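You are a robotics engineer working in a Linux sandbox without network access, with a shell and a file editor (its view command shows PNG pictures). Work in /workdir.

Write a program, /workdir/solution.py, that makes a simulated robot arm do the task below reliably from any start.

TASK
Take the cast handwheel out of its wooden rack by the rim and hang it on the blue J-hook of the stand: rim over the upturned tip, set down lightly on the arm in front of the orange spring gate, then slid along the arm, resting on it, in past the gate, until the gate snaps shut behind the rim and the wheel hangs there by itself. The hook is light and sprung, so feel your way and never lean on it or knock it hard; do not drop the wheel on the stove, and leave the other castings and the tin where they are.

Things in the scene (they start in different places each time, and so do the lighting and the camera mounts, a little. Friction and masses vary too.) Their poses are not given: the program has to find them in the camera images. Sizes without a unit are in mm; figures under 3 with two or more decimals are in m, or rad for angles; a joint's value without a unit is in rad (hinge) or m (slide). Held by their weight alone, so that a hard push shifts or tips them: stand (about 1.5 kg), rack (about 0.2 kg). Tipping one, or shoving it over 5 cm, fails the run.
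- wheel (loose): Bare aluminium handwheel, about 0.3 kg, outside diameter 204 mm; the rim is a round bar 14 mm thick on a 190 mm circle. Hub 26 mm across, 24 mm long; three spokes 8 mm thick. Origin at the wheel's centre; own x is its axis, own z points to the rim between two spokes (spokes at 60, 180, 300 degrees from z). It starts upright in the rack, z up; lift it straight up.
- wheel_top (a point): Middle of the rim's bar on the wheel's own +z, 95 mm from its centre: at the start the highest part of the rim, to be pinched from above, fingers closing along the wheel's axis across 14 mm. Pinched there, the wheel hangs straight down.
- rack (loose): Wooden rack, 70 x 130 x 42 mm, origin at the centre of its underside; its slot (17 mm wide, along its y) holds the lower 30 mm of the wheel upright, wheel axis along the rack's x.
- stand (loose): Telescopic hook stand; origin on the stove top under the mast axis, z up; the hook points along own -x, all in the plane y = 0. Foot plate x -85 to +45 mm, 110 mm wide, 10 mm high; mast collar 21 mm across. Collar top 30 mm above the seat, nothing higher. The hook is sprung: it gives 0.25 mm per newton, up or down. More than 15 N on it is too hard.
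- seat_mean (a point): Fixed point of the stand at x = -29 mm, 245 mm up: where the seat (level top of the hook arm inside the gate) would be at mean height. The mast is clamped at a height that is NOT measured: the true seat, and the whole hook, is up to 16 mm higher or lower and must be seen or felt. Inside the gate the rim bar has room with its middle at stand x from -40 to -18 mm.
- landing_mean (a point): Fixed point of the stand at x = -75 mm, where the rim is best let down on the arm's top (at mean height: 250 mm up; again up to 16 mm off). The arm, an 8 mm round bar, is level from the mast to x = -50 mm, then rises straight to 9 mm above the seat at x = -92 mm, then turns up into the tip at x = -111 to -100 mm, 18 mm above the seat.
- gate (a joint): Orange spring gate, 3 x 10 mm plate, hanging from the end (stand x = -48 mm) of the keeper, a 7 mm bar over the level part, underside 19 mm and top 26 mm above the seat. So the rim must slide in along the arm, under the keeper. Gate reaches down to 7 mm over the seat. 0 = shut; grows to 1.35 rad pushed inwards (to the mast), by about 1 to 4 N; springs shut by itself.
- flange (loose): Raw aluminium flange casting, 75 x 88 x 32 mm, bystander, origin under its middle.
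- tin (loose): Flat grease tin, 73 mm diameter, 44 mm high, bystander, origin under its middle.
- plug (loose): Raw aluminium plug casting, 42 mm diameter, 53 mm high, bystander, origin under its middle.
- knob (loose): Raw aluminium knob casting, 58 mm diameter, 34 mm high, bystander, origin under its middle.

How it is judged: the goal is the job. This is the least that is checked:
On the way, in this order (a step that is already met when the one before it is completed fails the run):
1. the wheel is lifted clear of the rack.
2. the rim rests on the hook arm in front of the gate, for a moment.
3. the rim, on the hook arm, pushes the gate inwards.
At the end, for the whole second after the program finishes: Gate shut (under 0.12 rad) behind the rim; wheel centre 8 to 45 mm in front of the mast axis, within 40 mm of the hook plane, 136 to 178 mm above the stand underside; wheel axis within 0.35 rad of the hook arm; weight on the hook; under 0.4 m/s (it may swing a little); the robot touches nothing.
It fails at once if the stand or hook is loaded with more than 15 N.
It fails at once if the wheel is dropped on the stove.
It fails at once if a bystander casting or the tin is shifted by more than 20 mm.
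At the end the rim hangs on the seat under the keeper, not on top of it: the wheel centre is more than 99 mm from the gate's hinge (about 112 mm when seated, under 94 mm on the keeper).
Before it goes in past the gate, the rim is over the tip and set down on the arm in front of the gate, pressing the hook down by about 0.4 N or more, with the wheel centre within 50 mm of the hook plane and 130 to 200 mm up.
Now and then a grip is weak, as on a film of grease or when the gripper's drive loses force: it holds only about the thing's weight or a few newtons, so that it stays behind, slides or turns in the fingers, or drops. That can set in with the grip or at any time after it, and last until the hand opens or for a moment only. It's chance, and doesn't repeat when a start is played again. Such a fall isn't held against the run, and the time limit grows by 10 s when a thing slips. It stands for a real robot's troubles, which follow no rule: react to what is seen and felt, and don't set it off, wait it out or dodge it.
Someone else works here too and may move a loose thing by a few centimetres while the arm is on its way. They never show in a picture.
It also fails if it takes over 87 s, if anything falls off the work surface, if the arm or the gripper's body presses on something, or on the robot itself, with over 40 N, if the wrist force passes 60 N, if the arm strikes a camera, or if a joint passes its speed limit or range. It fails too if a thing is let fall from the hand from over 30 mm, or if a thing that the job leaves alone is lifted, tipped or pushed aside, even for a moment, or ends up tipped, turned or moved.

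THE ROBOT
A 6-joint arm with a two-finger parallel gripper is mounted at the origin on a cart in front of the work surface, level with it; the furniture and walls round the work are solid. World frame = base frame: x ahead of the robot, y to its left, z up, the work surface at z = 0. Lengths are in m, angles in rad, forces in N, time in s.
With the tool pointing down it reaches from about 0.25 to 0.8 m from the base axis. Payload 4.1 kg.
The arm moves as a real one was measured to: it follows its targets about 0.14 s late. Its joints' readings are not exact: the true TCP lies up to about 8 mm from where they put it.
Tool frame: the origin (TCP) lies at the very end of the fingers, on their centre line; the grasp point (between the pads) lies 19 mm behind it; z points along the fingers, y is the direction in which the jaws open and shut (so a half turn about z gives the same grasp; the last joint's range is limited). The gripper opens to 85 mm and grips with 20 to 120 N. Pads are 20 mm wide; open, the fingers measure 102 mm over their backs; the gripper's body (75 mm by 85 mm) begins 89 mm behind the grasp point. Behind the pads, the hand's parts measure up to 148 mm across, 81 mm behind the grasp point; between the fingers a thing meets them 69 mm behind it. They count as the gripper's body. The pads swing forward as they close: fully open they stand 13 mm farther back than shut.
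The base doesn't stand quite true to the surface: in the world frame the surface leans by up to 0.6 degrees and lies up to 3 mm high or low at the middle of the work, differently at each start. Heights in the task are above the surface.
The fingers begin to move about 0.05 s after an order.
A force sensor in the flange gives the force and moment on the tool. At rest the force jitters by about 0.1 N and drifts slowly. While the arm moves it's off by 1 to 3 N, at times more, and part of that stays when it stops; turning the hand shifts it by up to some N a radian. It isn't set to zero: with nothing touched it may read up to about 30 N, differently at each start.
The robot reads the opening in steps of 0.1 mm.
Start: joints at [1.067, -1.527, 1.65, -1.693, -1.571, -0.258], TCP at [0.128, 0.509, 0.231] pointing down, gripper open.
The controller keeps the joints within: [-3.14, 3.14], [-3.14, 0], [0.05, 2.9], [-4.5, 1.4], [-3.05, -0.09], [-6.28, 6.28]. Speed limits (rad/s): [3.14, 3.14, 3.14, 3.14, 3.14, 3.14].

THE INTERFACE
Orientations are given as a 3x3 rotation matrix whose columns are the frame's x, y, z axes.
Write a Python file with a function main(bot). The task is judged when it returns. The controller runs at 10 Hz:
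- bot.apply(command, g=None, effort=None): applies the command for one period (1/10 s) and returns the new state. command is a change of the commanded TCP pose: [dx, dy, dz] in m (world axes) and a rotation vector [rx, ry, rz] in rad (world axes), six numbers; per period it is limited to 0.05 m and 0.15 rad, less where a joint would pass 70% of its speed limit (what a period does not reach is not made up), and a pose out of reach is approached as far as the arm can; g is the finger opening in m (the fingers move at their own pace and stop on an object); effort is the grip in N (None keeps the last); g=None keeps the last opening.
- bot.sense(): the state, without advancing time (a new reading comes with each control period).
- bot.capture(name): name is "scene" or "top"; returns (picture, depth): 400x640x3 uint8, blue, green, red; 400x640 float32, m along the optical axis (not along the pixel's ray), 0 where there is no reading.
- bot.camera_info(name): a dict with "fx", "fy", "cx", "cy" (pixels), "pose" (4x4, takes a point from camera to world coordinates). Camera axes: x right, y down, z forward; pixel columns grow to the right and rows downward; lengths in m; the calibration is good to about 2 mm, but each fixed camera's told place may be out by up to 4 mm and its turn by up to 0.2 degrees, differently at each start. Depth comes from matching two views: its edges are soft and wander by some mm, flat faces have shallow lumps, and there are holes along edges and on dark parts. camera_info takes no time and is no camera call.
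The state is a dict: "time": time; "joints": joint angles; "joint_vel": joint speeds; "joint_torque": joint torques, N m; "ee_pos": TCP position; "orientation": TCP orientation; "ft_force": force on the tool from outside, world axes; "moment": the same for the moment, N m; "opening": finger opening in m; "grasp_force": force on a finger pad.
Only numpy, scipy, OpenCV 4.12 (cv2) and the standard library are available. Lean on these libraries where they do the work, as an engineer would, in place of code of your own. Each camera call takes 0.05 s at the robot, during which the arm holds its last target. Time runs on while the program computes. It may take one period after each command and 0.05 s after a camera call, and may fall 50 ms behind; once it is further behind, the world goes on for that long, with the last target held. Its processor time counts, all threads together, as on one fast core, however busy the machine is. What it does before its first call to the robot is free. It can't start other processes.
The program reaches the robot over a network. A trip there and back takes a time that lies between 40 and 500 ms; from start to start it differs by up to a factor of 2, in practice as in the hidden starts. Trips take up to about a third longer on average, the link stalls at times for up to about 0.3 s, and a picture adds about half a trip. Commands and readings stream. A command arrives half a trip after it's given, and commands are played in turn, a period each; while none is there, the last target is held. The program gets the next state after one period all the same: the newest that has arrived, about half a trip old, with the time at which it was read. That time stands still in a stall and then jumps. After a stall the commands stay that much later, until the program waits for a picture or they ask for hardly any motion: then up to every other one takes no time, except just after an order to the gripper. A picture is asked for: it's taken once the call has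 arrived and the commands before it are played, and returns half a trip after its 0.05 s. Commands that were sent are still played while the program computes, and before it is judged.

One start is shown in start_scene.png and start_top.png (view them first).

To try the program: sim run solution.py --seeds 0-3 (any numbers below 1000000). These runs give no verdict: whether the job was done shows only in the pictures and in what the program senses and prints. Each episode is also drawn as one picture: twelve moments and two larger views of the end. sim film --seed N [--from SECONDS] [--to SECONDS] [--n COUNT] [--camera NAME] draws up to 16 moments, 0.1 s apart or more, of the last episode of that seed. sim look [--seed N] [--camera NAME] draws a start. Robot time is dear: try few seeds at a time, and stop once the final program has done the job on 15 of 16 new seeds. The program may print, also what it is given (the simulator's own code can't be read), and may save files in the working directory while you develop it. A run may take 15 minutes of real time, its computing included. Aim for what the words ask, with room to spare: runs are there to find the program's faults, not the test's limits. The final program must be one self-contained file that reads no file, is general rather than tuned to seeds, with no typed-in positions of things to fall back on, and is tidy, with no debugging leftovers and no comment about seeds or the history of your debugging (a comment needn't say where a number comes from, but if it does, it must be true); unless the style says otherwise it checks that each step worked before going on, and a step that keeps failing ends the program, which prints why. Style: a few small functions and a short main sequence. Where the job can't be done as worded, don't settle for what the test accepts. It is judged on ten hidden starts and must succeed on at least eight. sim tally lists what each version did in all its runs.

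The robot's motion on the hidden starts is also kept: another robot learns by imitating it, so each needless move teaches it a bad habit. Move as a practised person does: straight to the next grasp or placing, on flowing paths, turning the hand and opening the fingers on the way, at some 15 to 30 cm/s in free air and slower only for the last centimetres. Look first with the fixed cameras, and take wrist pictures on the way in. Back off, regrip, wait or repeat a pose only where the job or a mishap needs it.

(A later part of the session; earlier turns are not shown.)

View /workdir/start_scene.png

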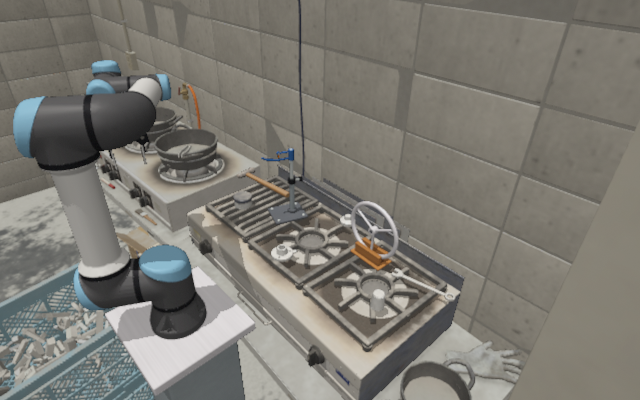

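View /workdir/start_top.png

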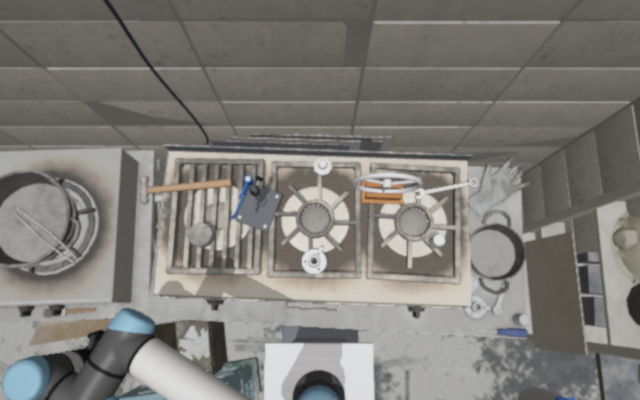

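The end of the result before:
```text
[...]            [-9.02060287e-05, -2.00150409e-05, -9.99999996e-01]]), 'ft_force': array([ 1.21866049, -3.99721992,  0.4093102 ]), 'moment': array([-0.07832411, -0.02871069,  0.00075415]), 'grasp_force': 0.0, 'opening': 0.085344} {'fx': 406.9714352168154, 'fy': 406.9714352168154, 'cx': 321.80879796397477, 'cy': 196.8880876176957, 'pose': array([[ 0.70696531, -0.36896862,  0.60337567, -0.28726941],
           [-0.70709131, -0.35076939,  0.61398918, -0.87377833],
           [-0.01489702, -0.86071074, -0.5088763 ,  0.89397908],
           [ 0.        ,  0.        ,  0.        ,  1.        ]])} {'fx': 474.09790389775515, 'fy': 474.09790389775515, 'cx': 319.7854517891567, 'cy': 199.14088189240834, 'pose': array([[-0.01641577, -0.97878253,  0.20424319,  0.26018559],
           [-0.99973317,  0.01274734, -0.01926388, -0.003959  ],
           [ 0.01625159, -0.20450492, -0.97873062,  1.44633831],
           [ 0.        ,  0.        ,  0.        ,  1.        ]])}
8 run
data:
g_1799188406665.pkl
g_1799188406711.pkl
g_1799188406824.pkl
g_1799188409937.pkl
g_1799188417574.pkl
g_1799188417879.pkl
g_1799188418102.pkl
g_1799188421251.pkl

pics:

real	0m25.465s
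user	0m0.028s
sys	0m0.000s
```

```bash
cd /workdir; cat > v1.py <<'E'
import numpy as np, pickle, glob, cv2
def cloud(dep,i):
    v,u=np.mgrid[:400,:640]
    P=np.stack([(u-i['cx'])/i['fx']*dep,(v-i['cy'])/i['fy']*dep,dep],-1)
    return P@i['pose'][:3,:3].T+i['pose'][:3,3]
if __name__=='__main__':
  D=[pickle.load(open(f,'rb')) for f in sorted(glob.glob('data/g_*'))]
  for n,(x0,x1,y0,y1) in dict(scene=(180,480,110,350),top=(150,490,120,330)).items():
    T=[cv2.resize(d[n][0][0][y0:y1,x0:x1],None,fx=2,fy=2,interpolation=cv2.INTER_CUBIC) for d in D]
    T.append(T[0]*0)
    cv2.imwrite(f'pics/{n}.png',np.vstack([np.hstack(T[i:i+3]) for i in (0,3,6)]))
    R=[]
    for d in D[:2]:
        im,dep=d[n][0]
        z=cloud(dep,d[n+'_i'])[...,2]
        c=cv2.applyColorMap(np.clip((z+.03)/.35*255,0,255).astype('u1'),cv2.COLORMAP_TURBO); c[dep==0]=0
        R.append(np.hstack([cv2.resize(a[y0:y1,x0:x1],None,fx=3,fy=3,interpolation=cv2.INTER_NEAREST) for a in (im,c)]))
        dd=d[n][1][1]; m=(dd>0)&(dep>0); print(np.median(abs(dd-dep)[m]), np.std(im.astype(float)-d[n][1][0]))
    cv2.imwrite(f'pics/{n}_d.png',np.vstack(R))
E
python3 v1.py
```

View /workdir/pics/scene.png

View /workdir/pics/top.png

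View /workdir/pics/scene_d.png

View /workdir/pics/top_d.png

```text
0.003177464 0.6831986198512602
0.0032958388 0.7105867667058755
0.004042864 0.7824339714491788
0.0040631294 0.7749562465072792
```

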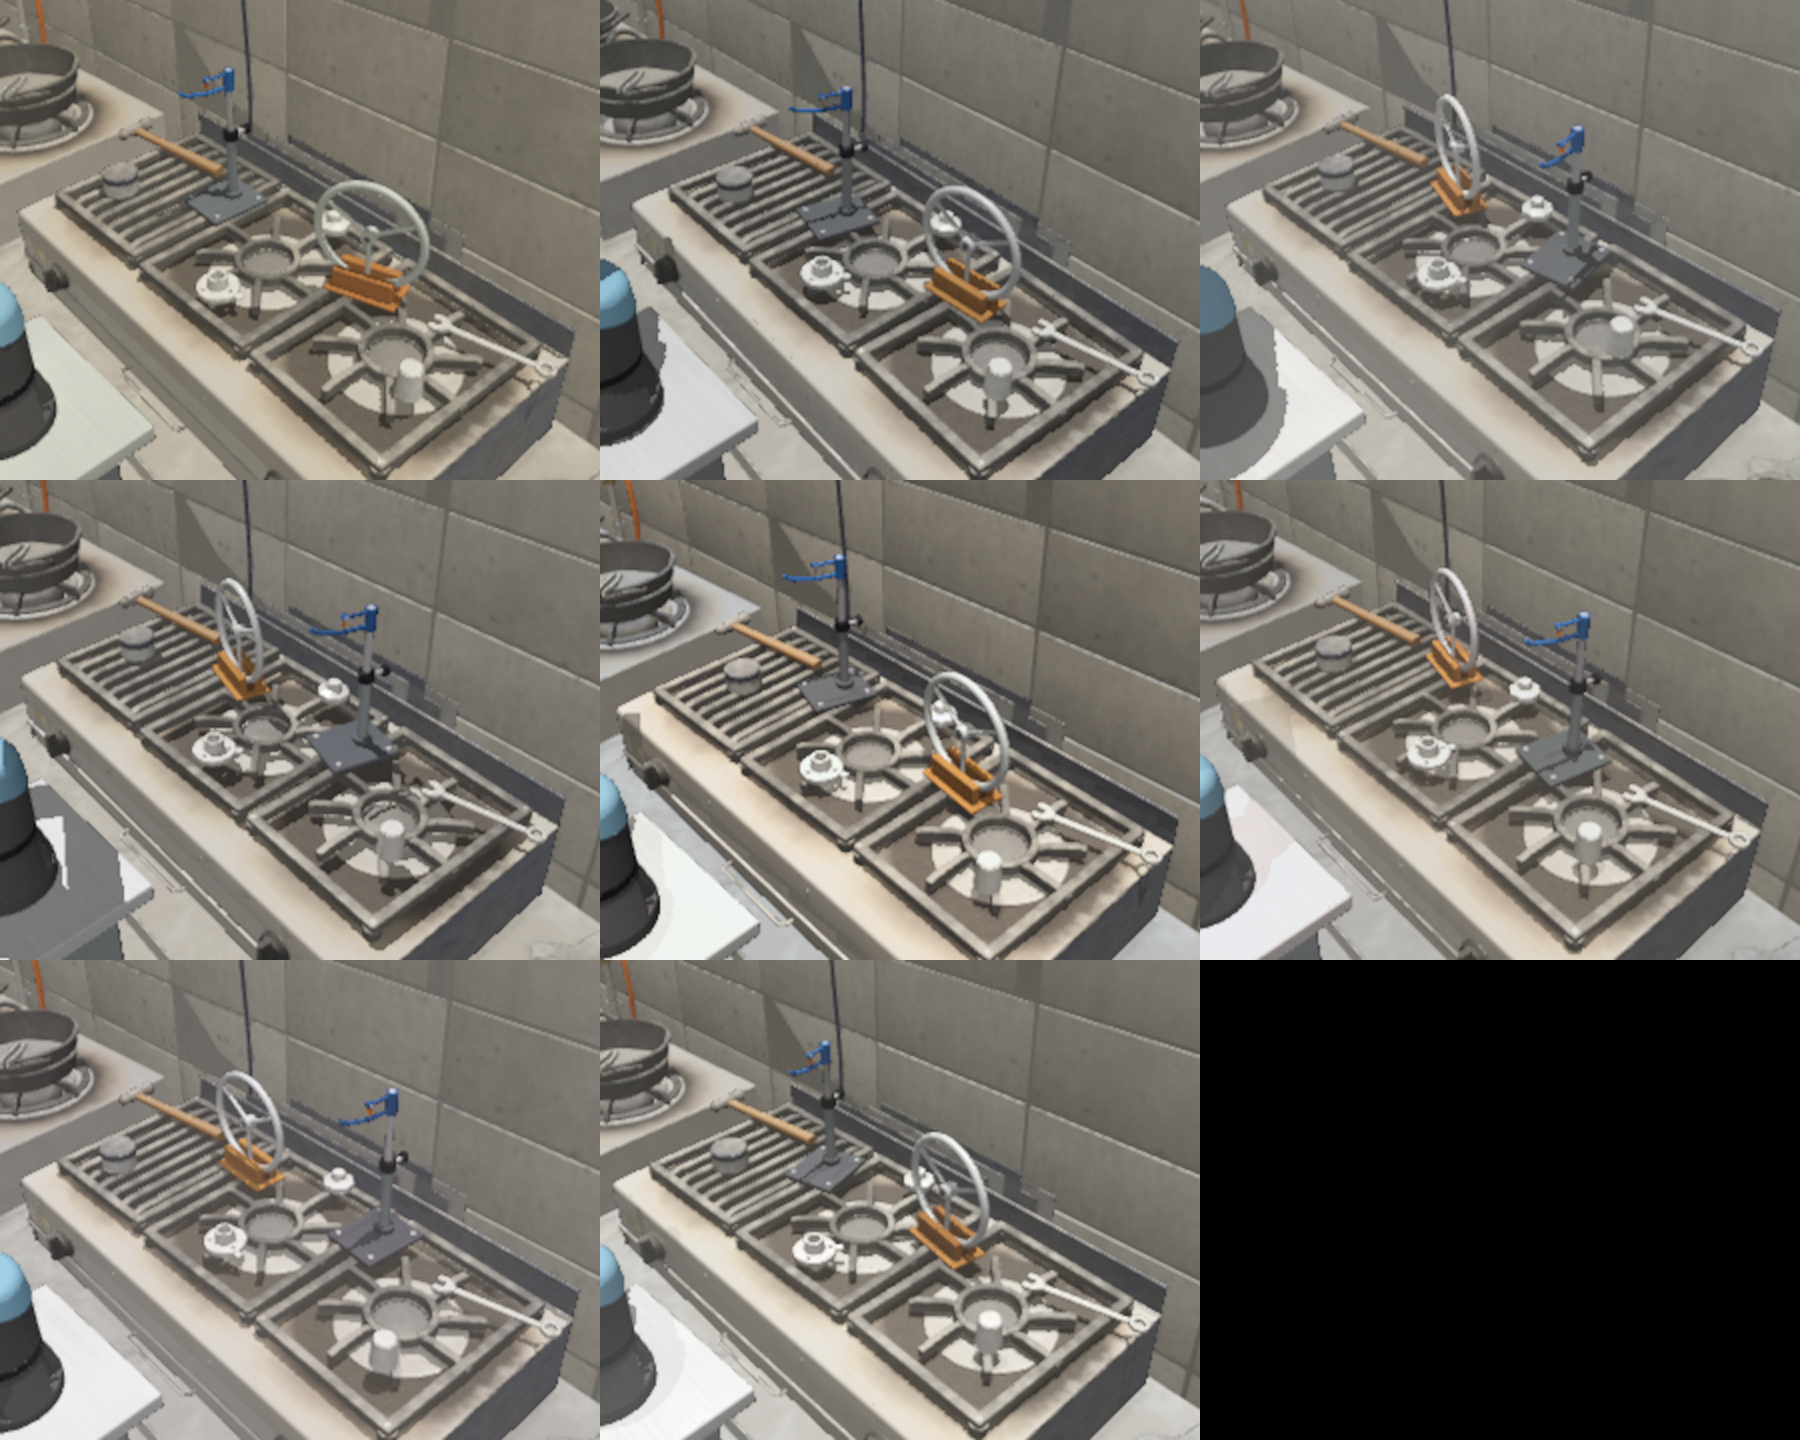

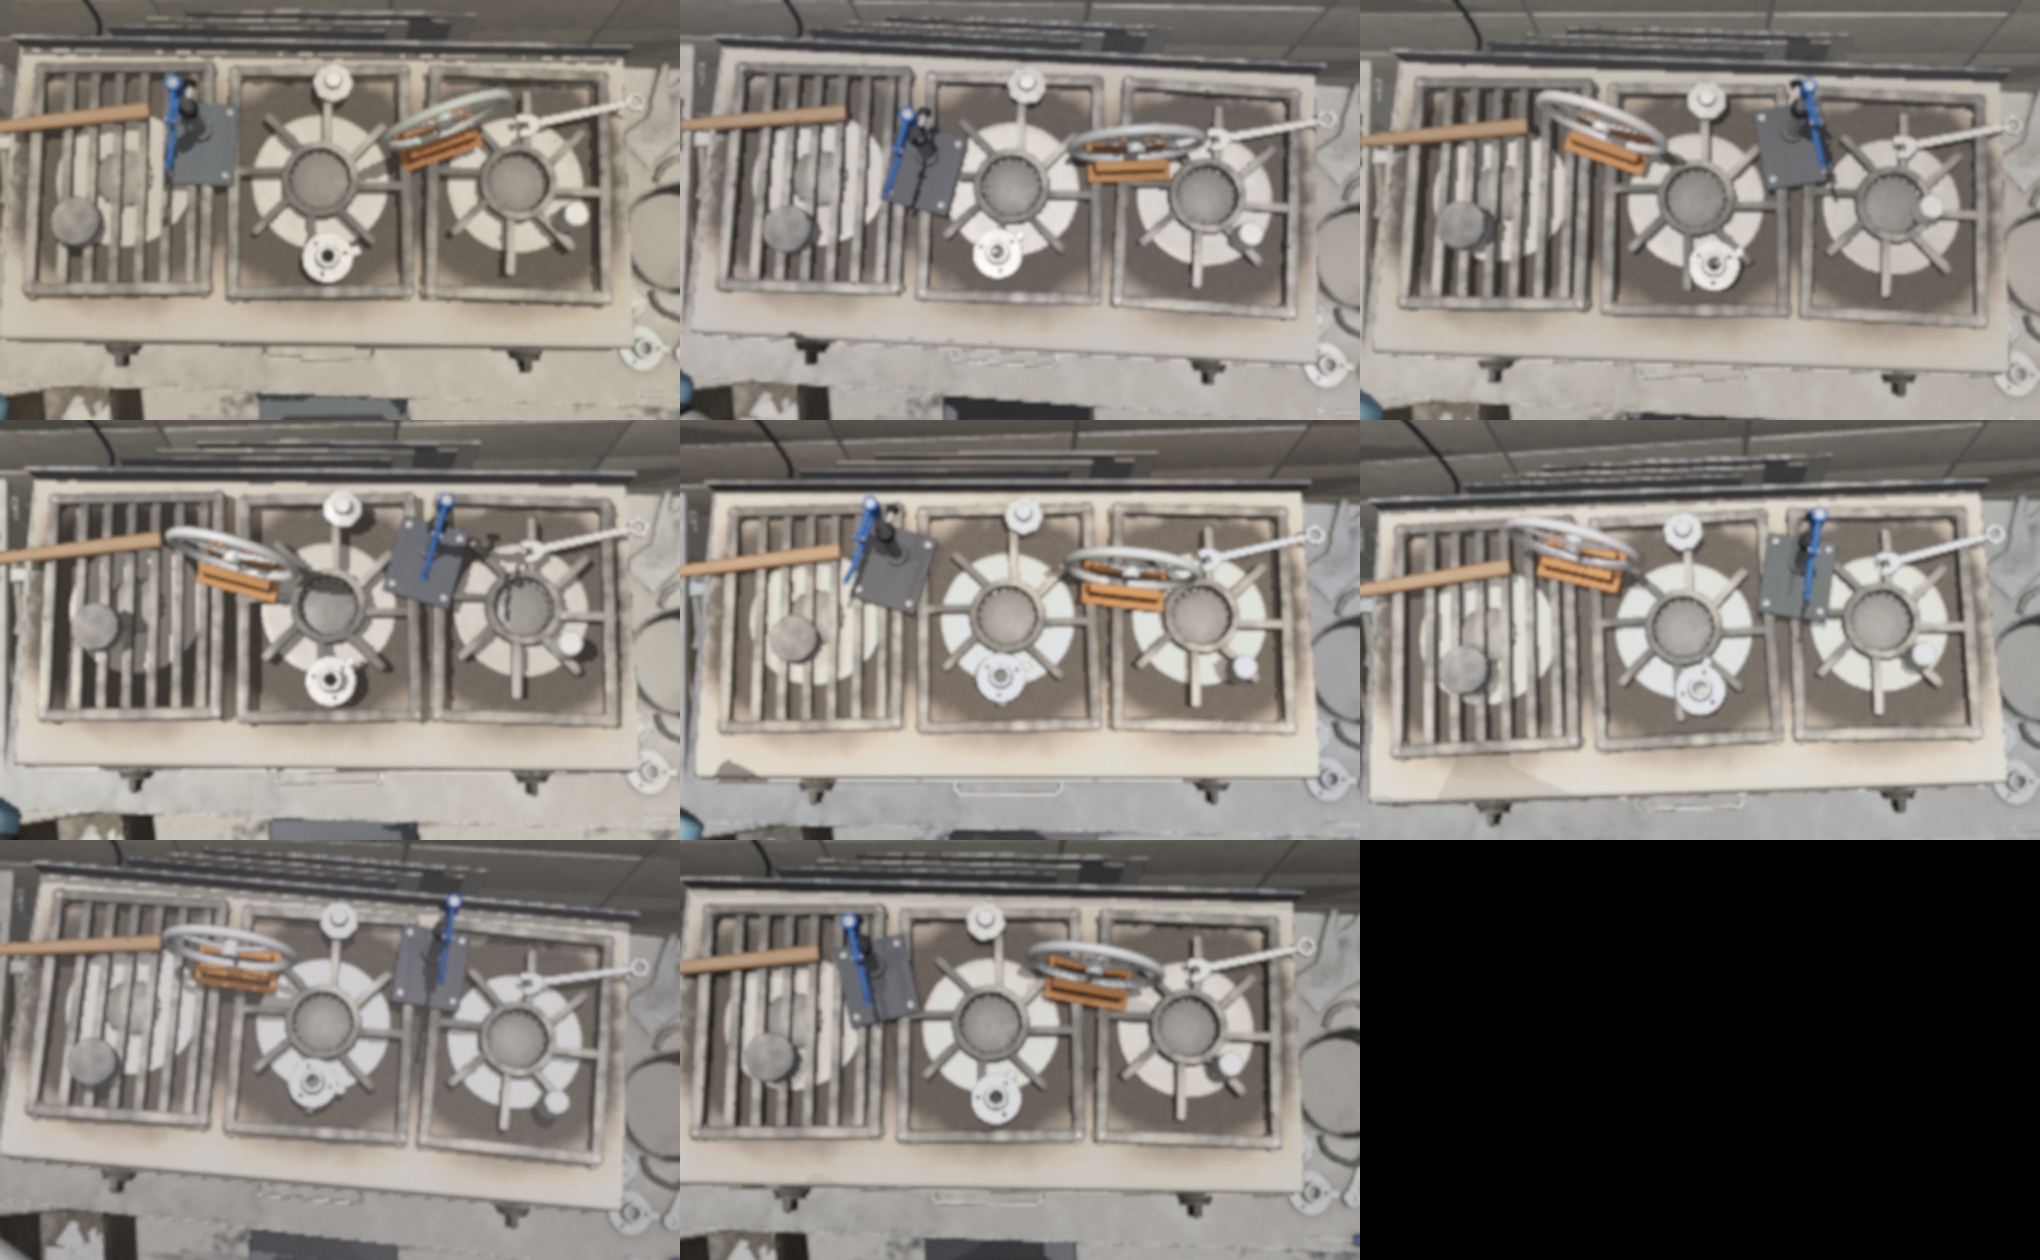

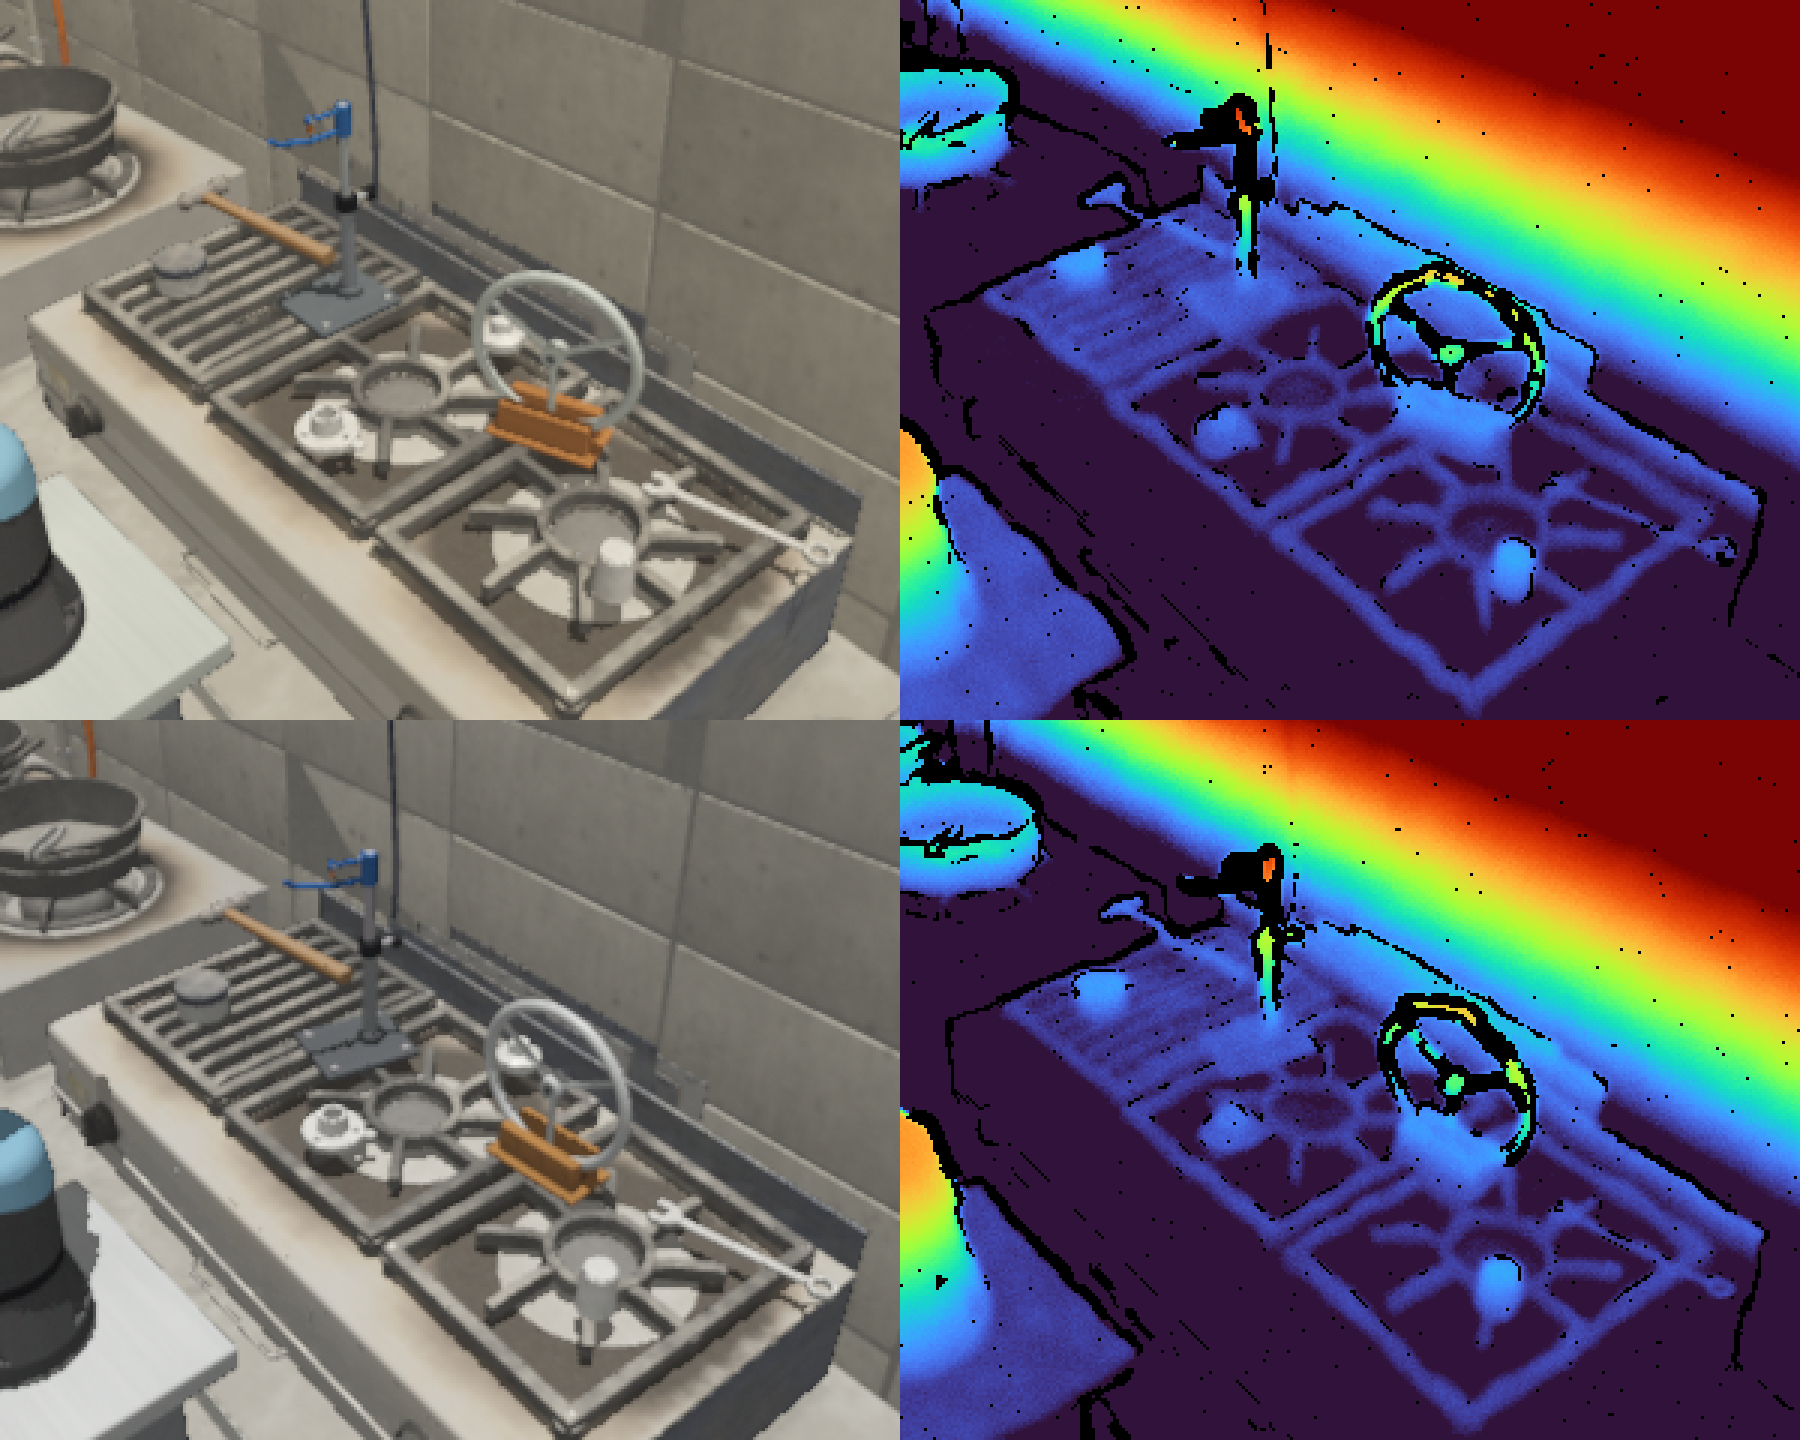

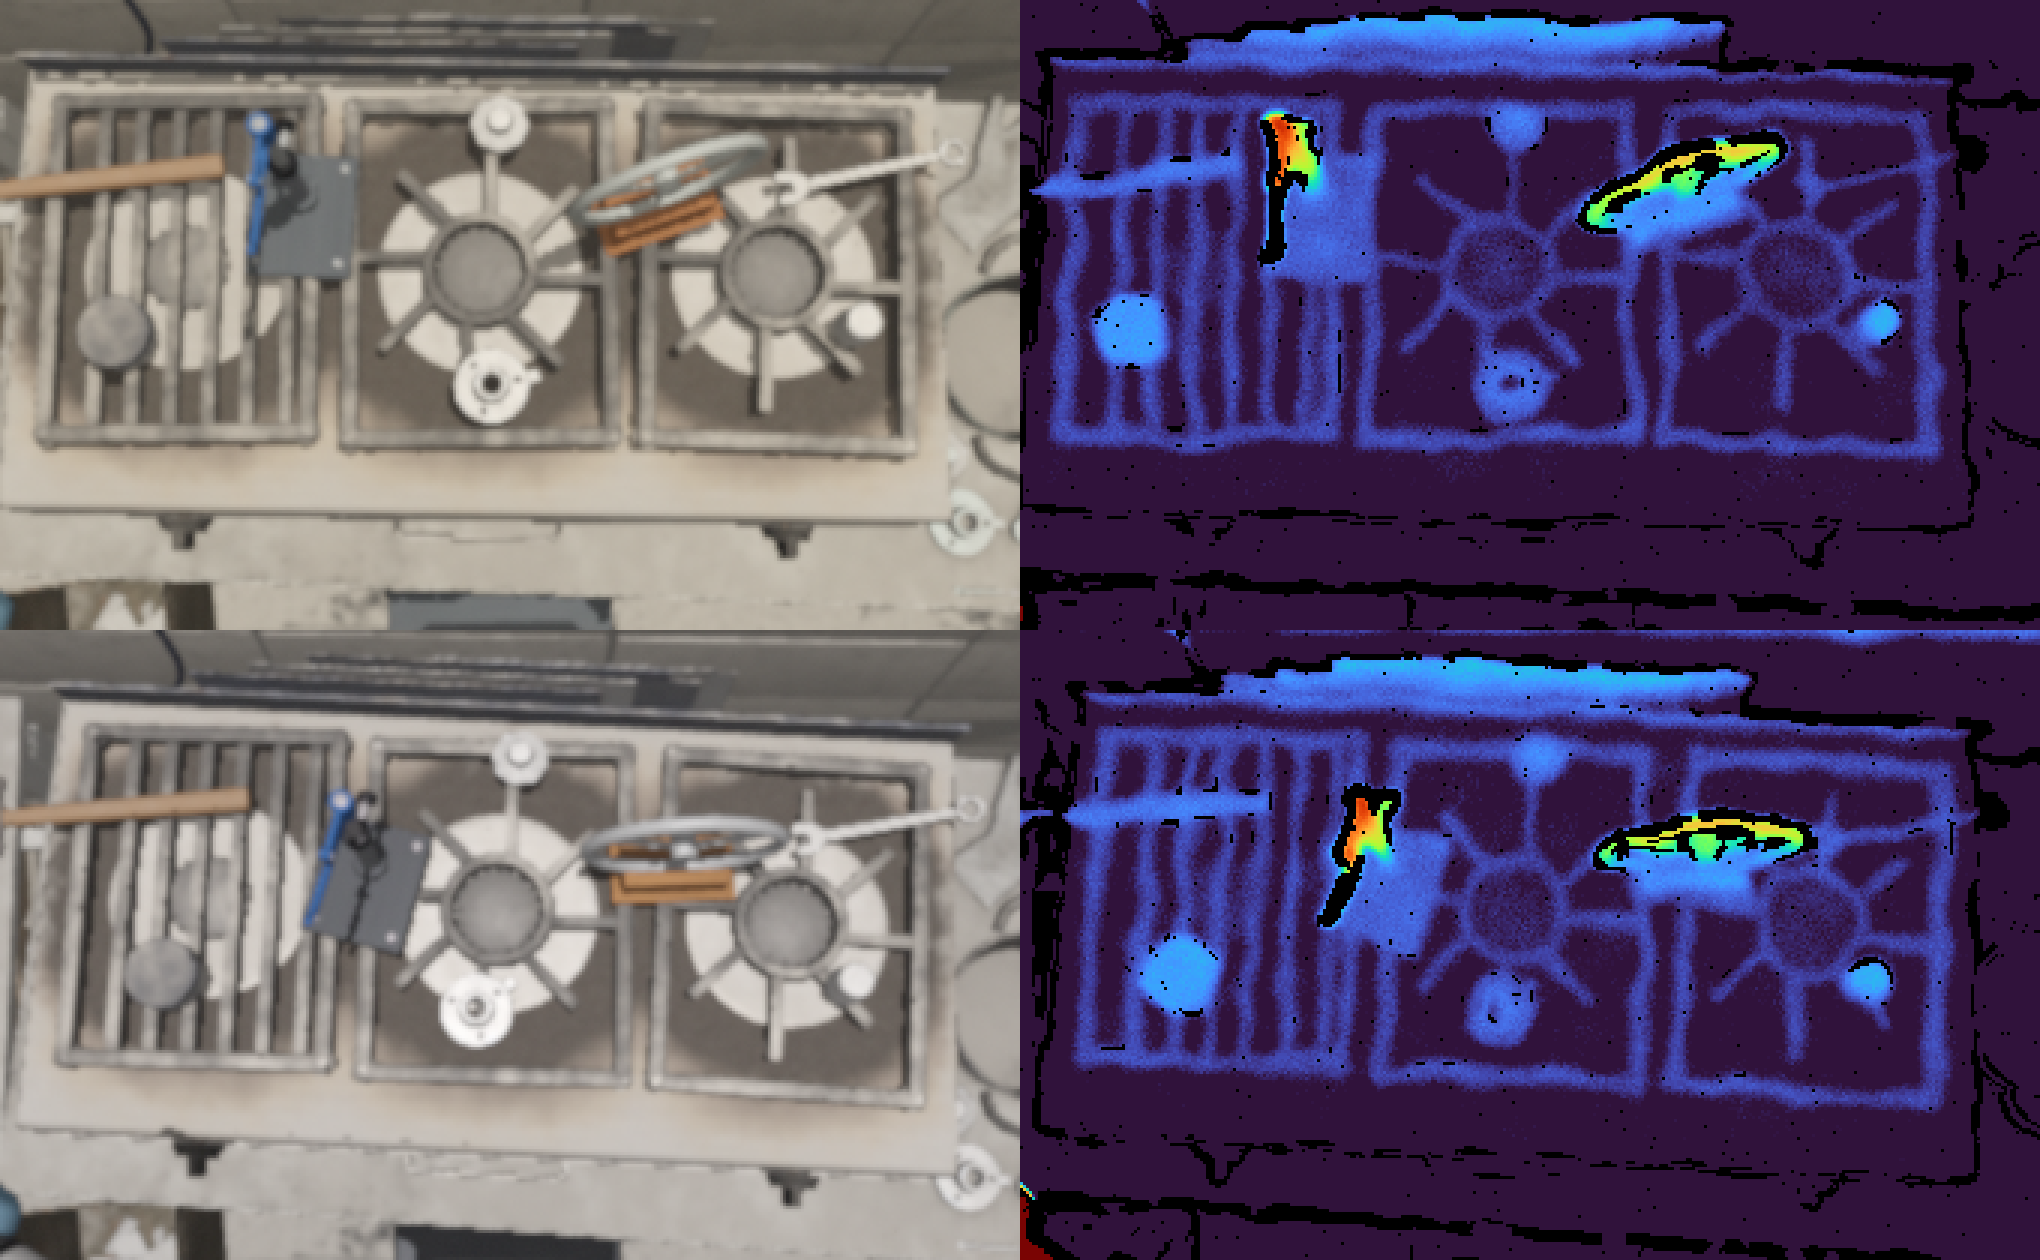

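```bash
cd /workdir; cat > v2.py <<'E'
from v1 import *
D=[pickle.load(open(f,'rb')) for f in sorted(glob.glob('data/g_*'))]
R=[]
for n in ('scene','top'):
  r=[];r2=[]
  for d in D[:5]:
    im,dep=d[n][0]; f=im.astype(float); P=cloud(dep,d[n+'_i'])
    b=(f[...,0]-f[...,2])
    m=(b>40)&(P[...,0]>.4)&(abs(P[...,1])<.4)&(P[...,2]>.2)&(dep>0)
    v,u=np.nonzero(m); print(n,m.sum(),np.median(P[m],0)); u=int(np.median(u));v=int(np.median(v))
    sl=(slice(v-12,v+48),slice(u-36,u+14)) if n=='scene' else (slice(v-16,v+48),slice(u-25,u+25))
    r.append(cv2.resize(im[sl],None,fx=8,fy=8,interpolation=0))
    r2.append(cv2.resize(cv2.cvtColor(np.clip(b[sl]*1.6+50,0,255).astype('u1'),cv2.COLOR_GRAY2BGR),None,fx=8,fy=8,interpolation=0)[:280 if n=='scene' else 999])
  R+=[np.hstack(r),np.hstack(r2)]
cv2.imwrite('pics/z.png',np.vstack(R))
d=D[0];P=cloud(d['scene'][0][1],d['scene_i']);print(P[100,350],P[150,450],P[100,600])
E
python3 v2.py
```

View /workdir/pics/z.png

```text
scene 19 [0.60965359 0.20798975 0.25416132]
scene 24 [0.57056366 0.15719315 0.24151001]
scene 32 [ 0.62682246 -0.13480383  0.24308976]
scene 27 [ 0.60924383 -0.14691047  0.25137921]
scene 25 [0.63399838 0.19641661 0.25731237]
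top 66 [0.59145922 0.20189278 0.2472097 ]
top 64 [0.54881264 0.15074686 0.23670438]
top 41 [ 0.61981359 -0.13679433  0.23477608]
top 29 [ 0.60092866 -0.14825545  0.24013513]
top 46 [0.61664753 0.18875936 0.25084838]
[0.8508794  0.15195539 0.39964738] [ 0.843845   -0.28756984  0.34693823] [ 0.85615411 -0.63158248  0.59093369]
```

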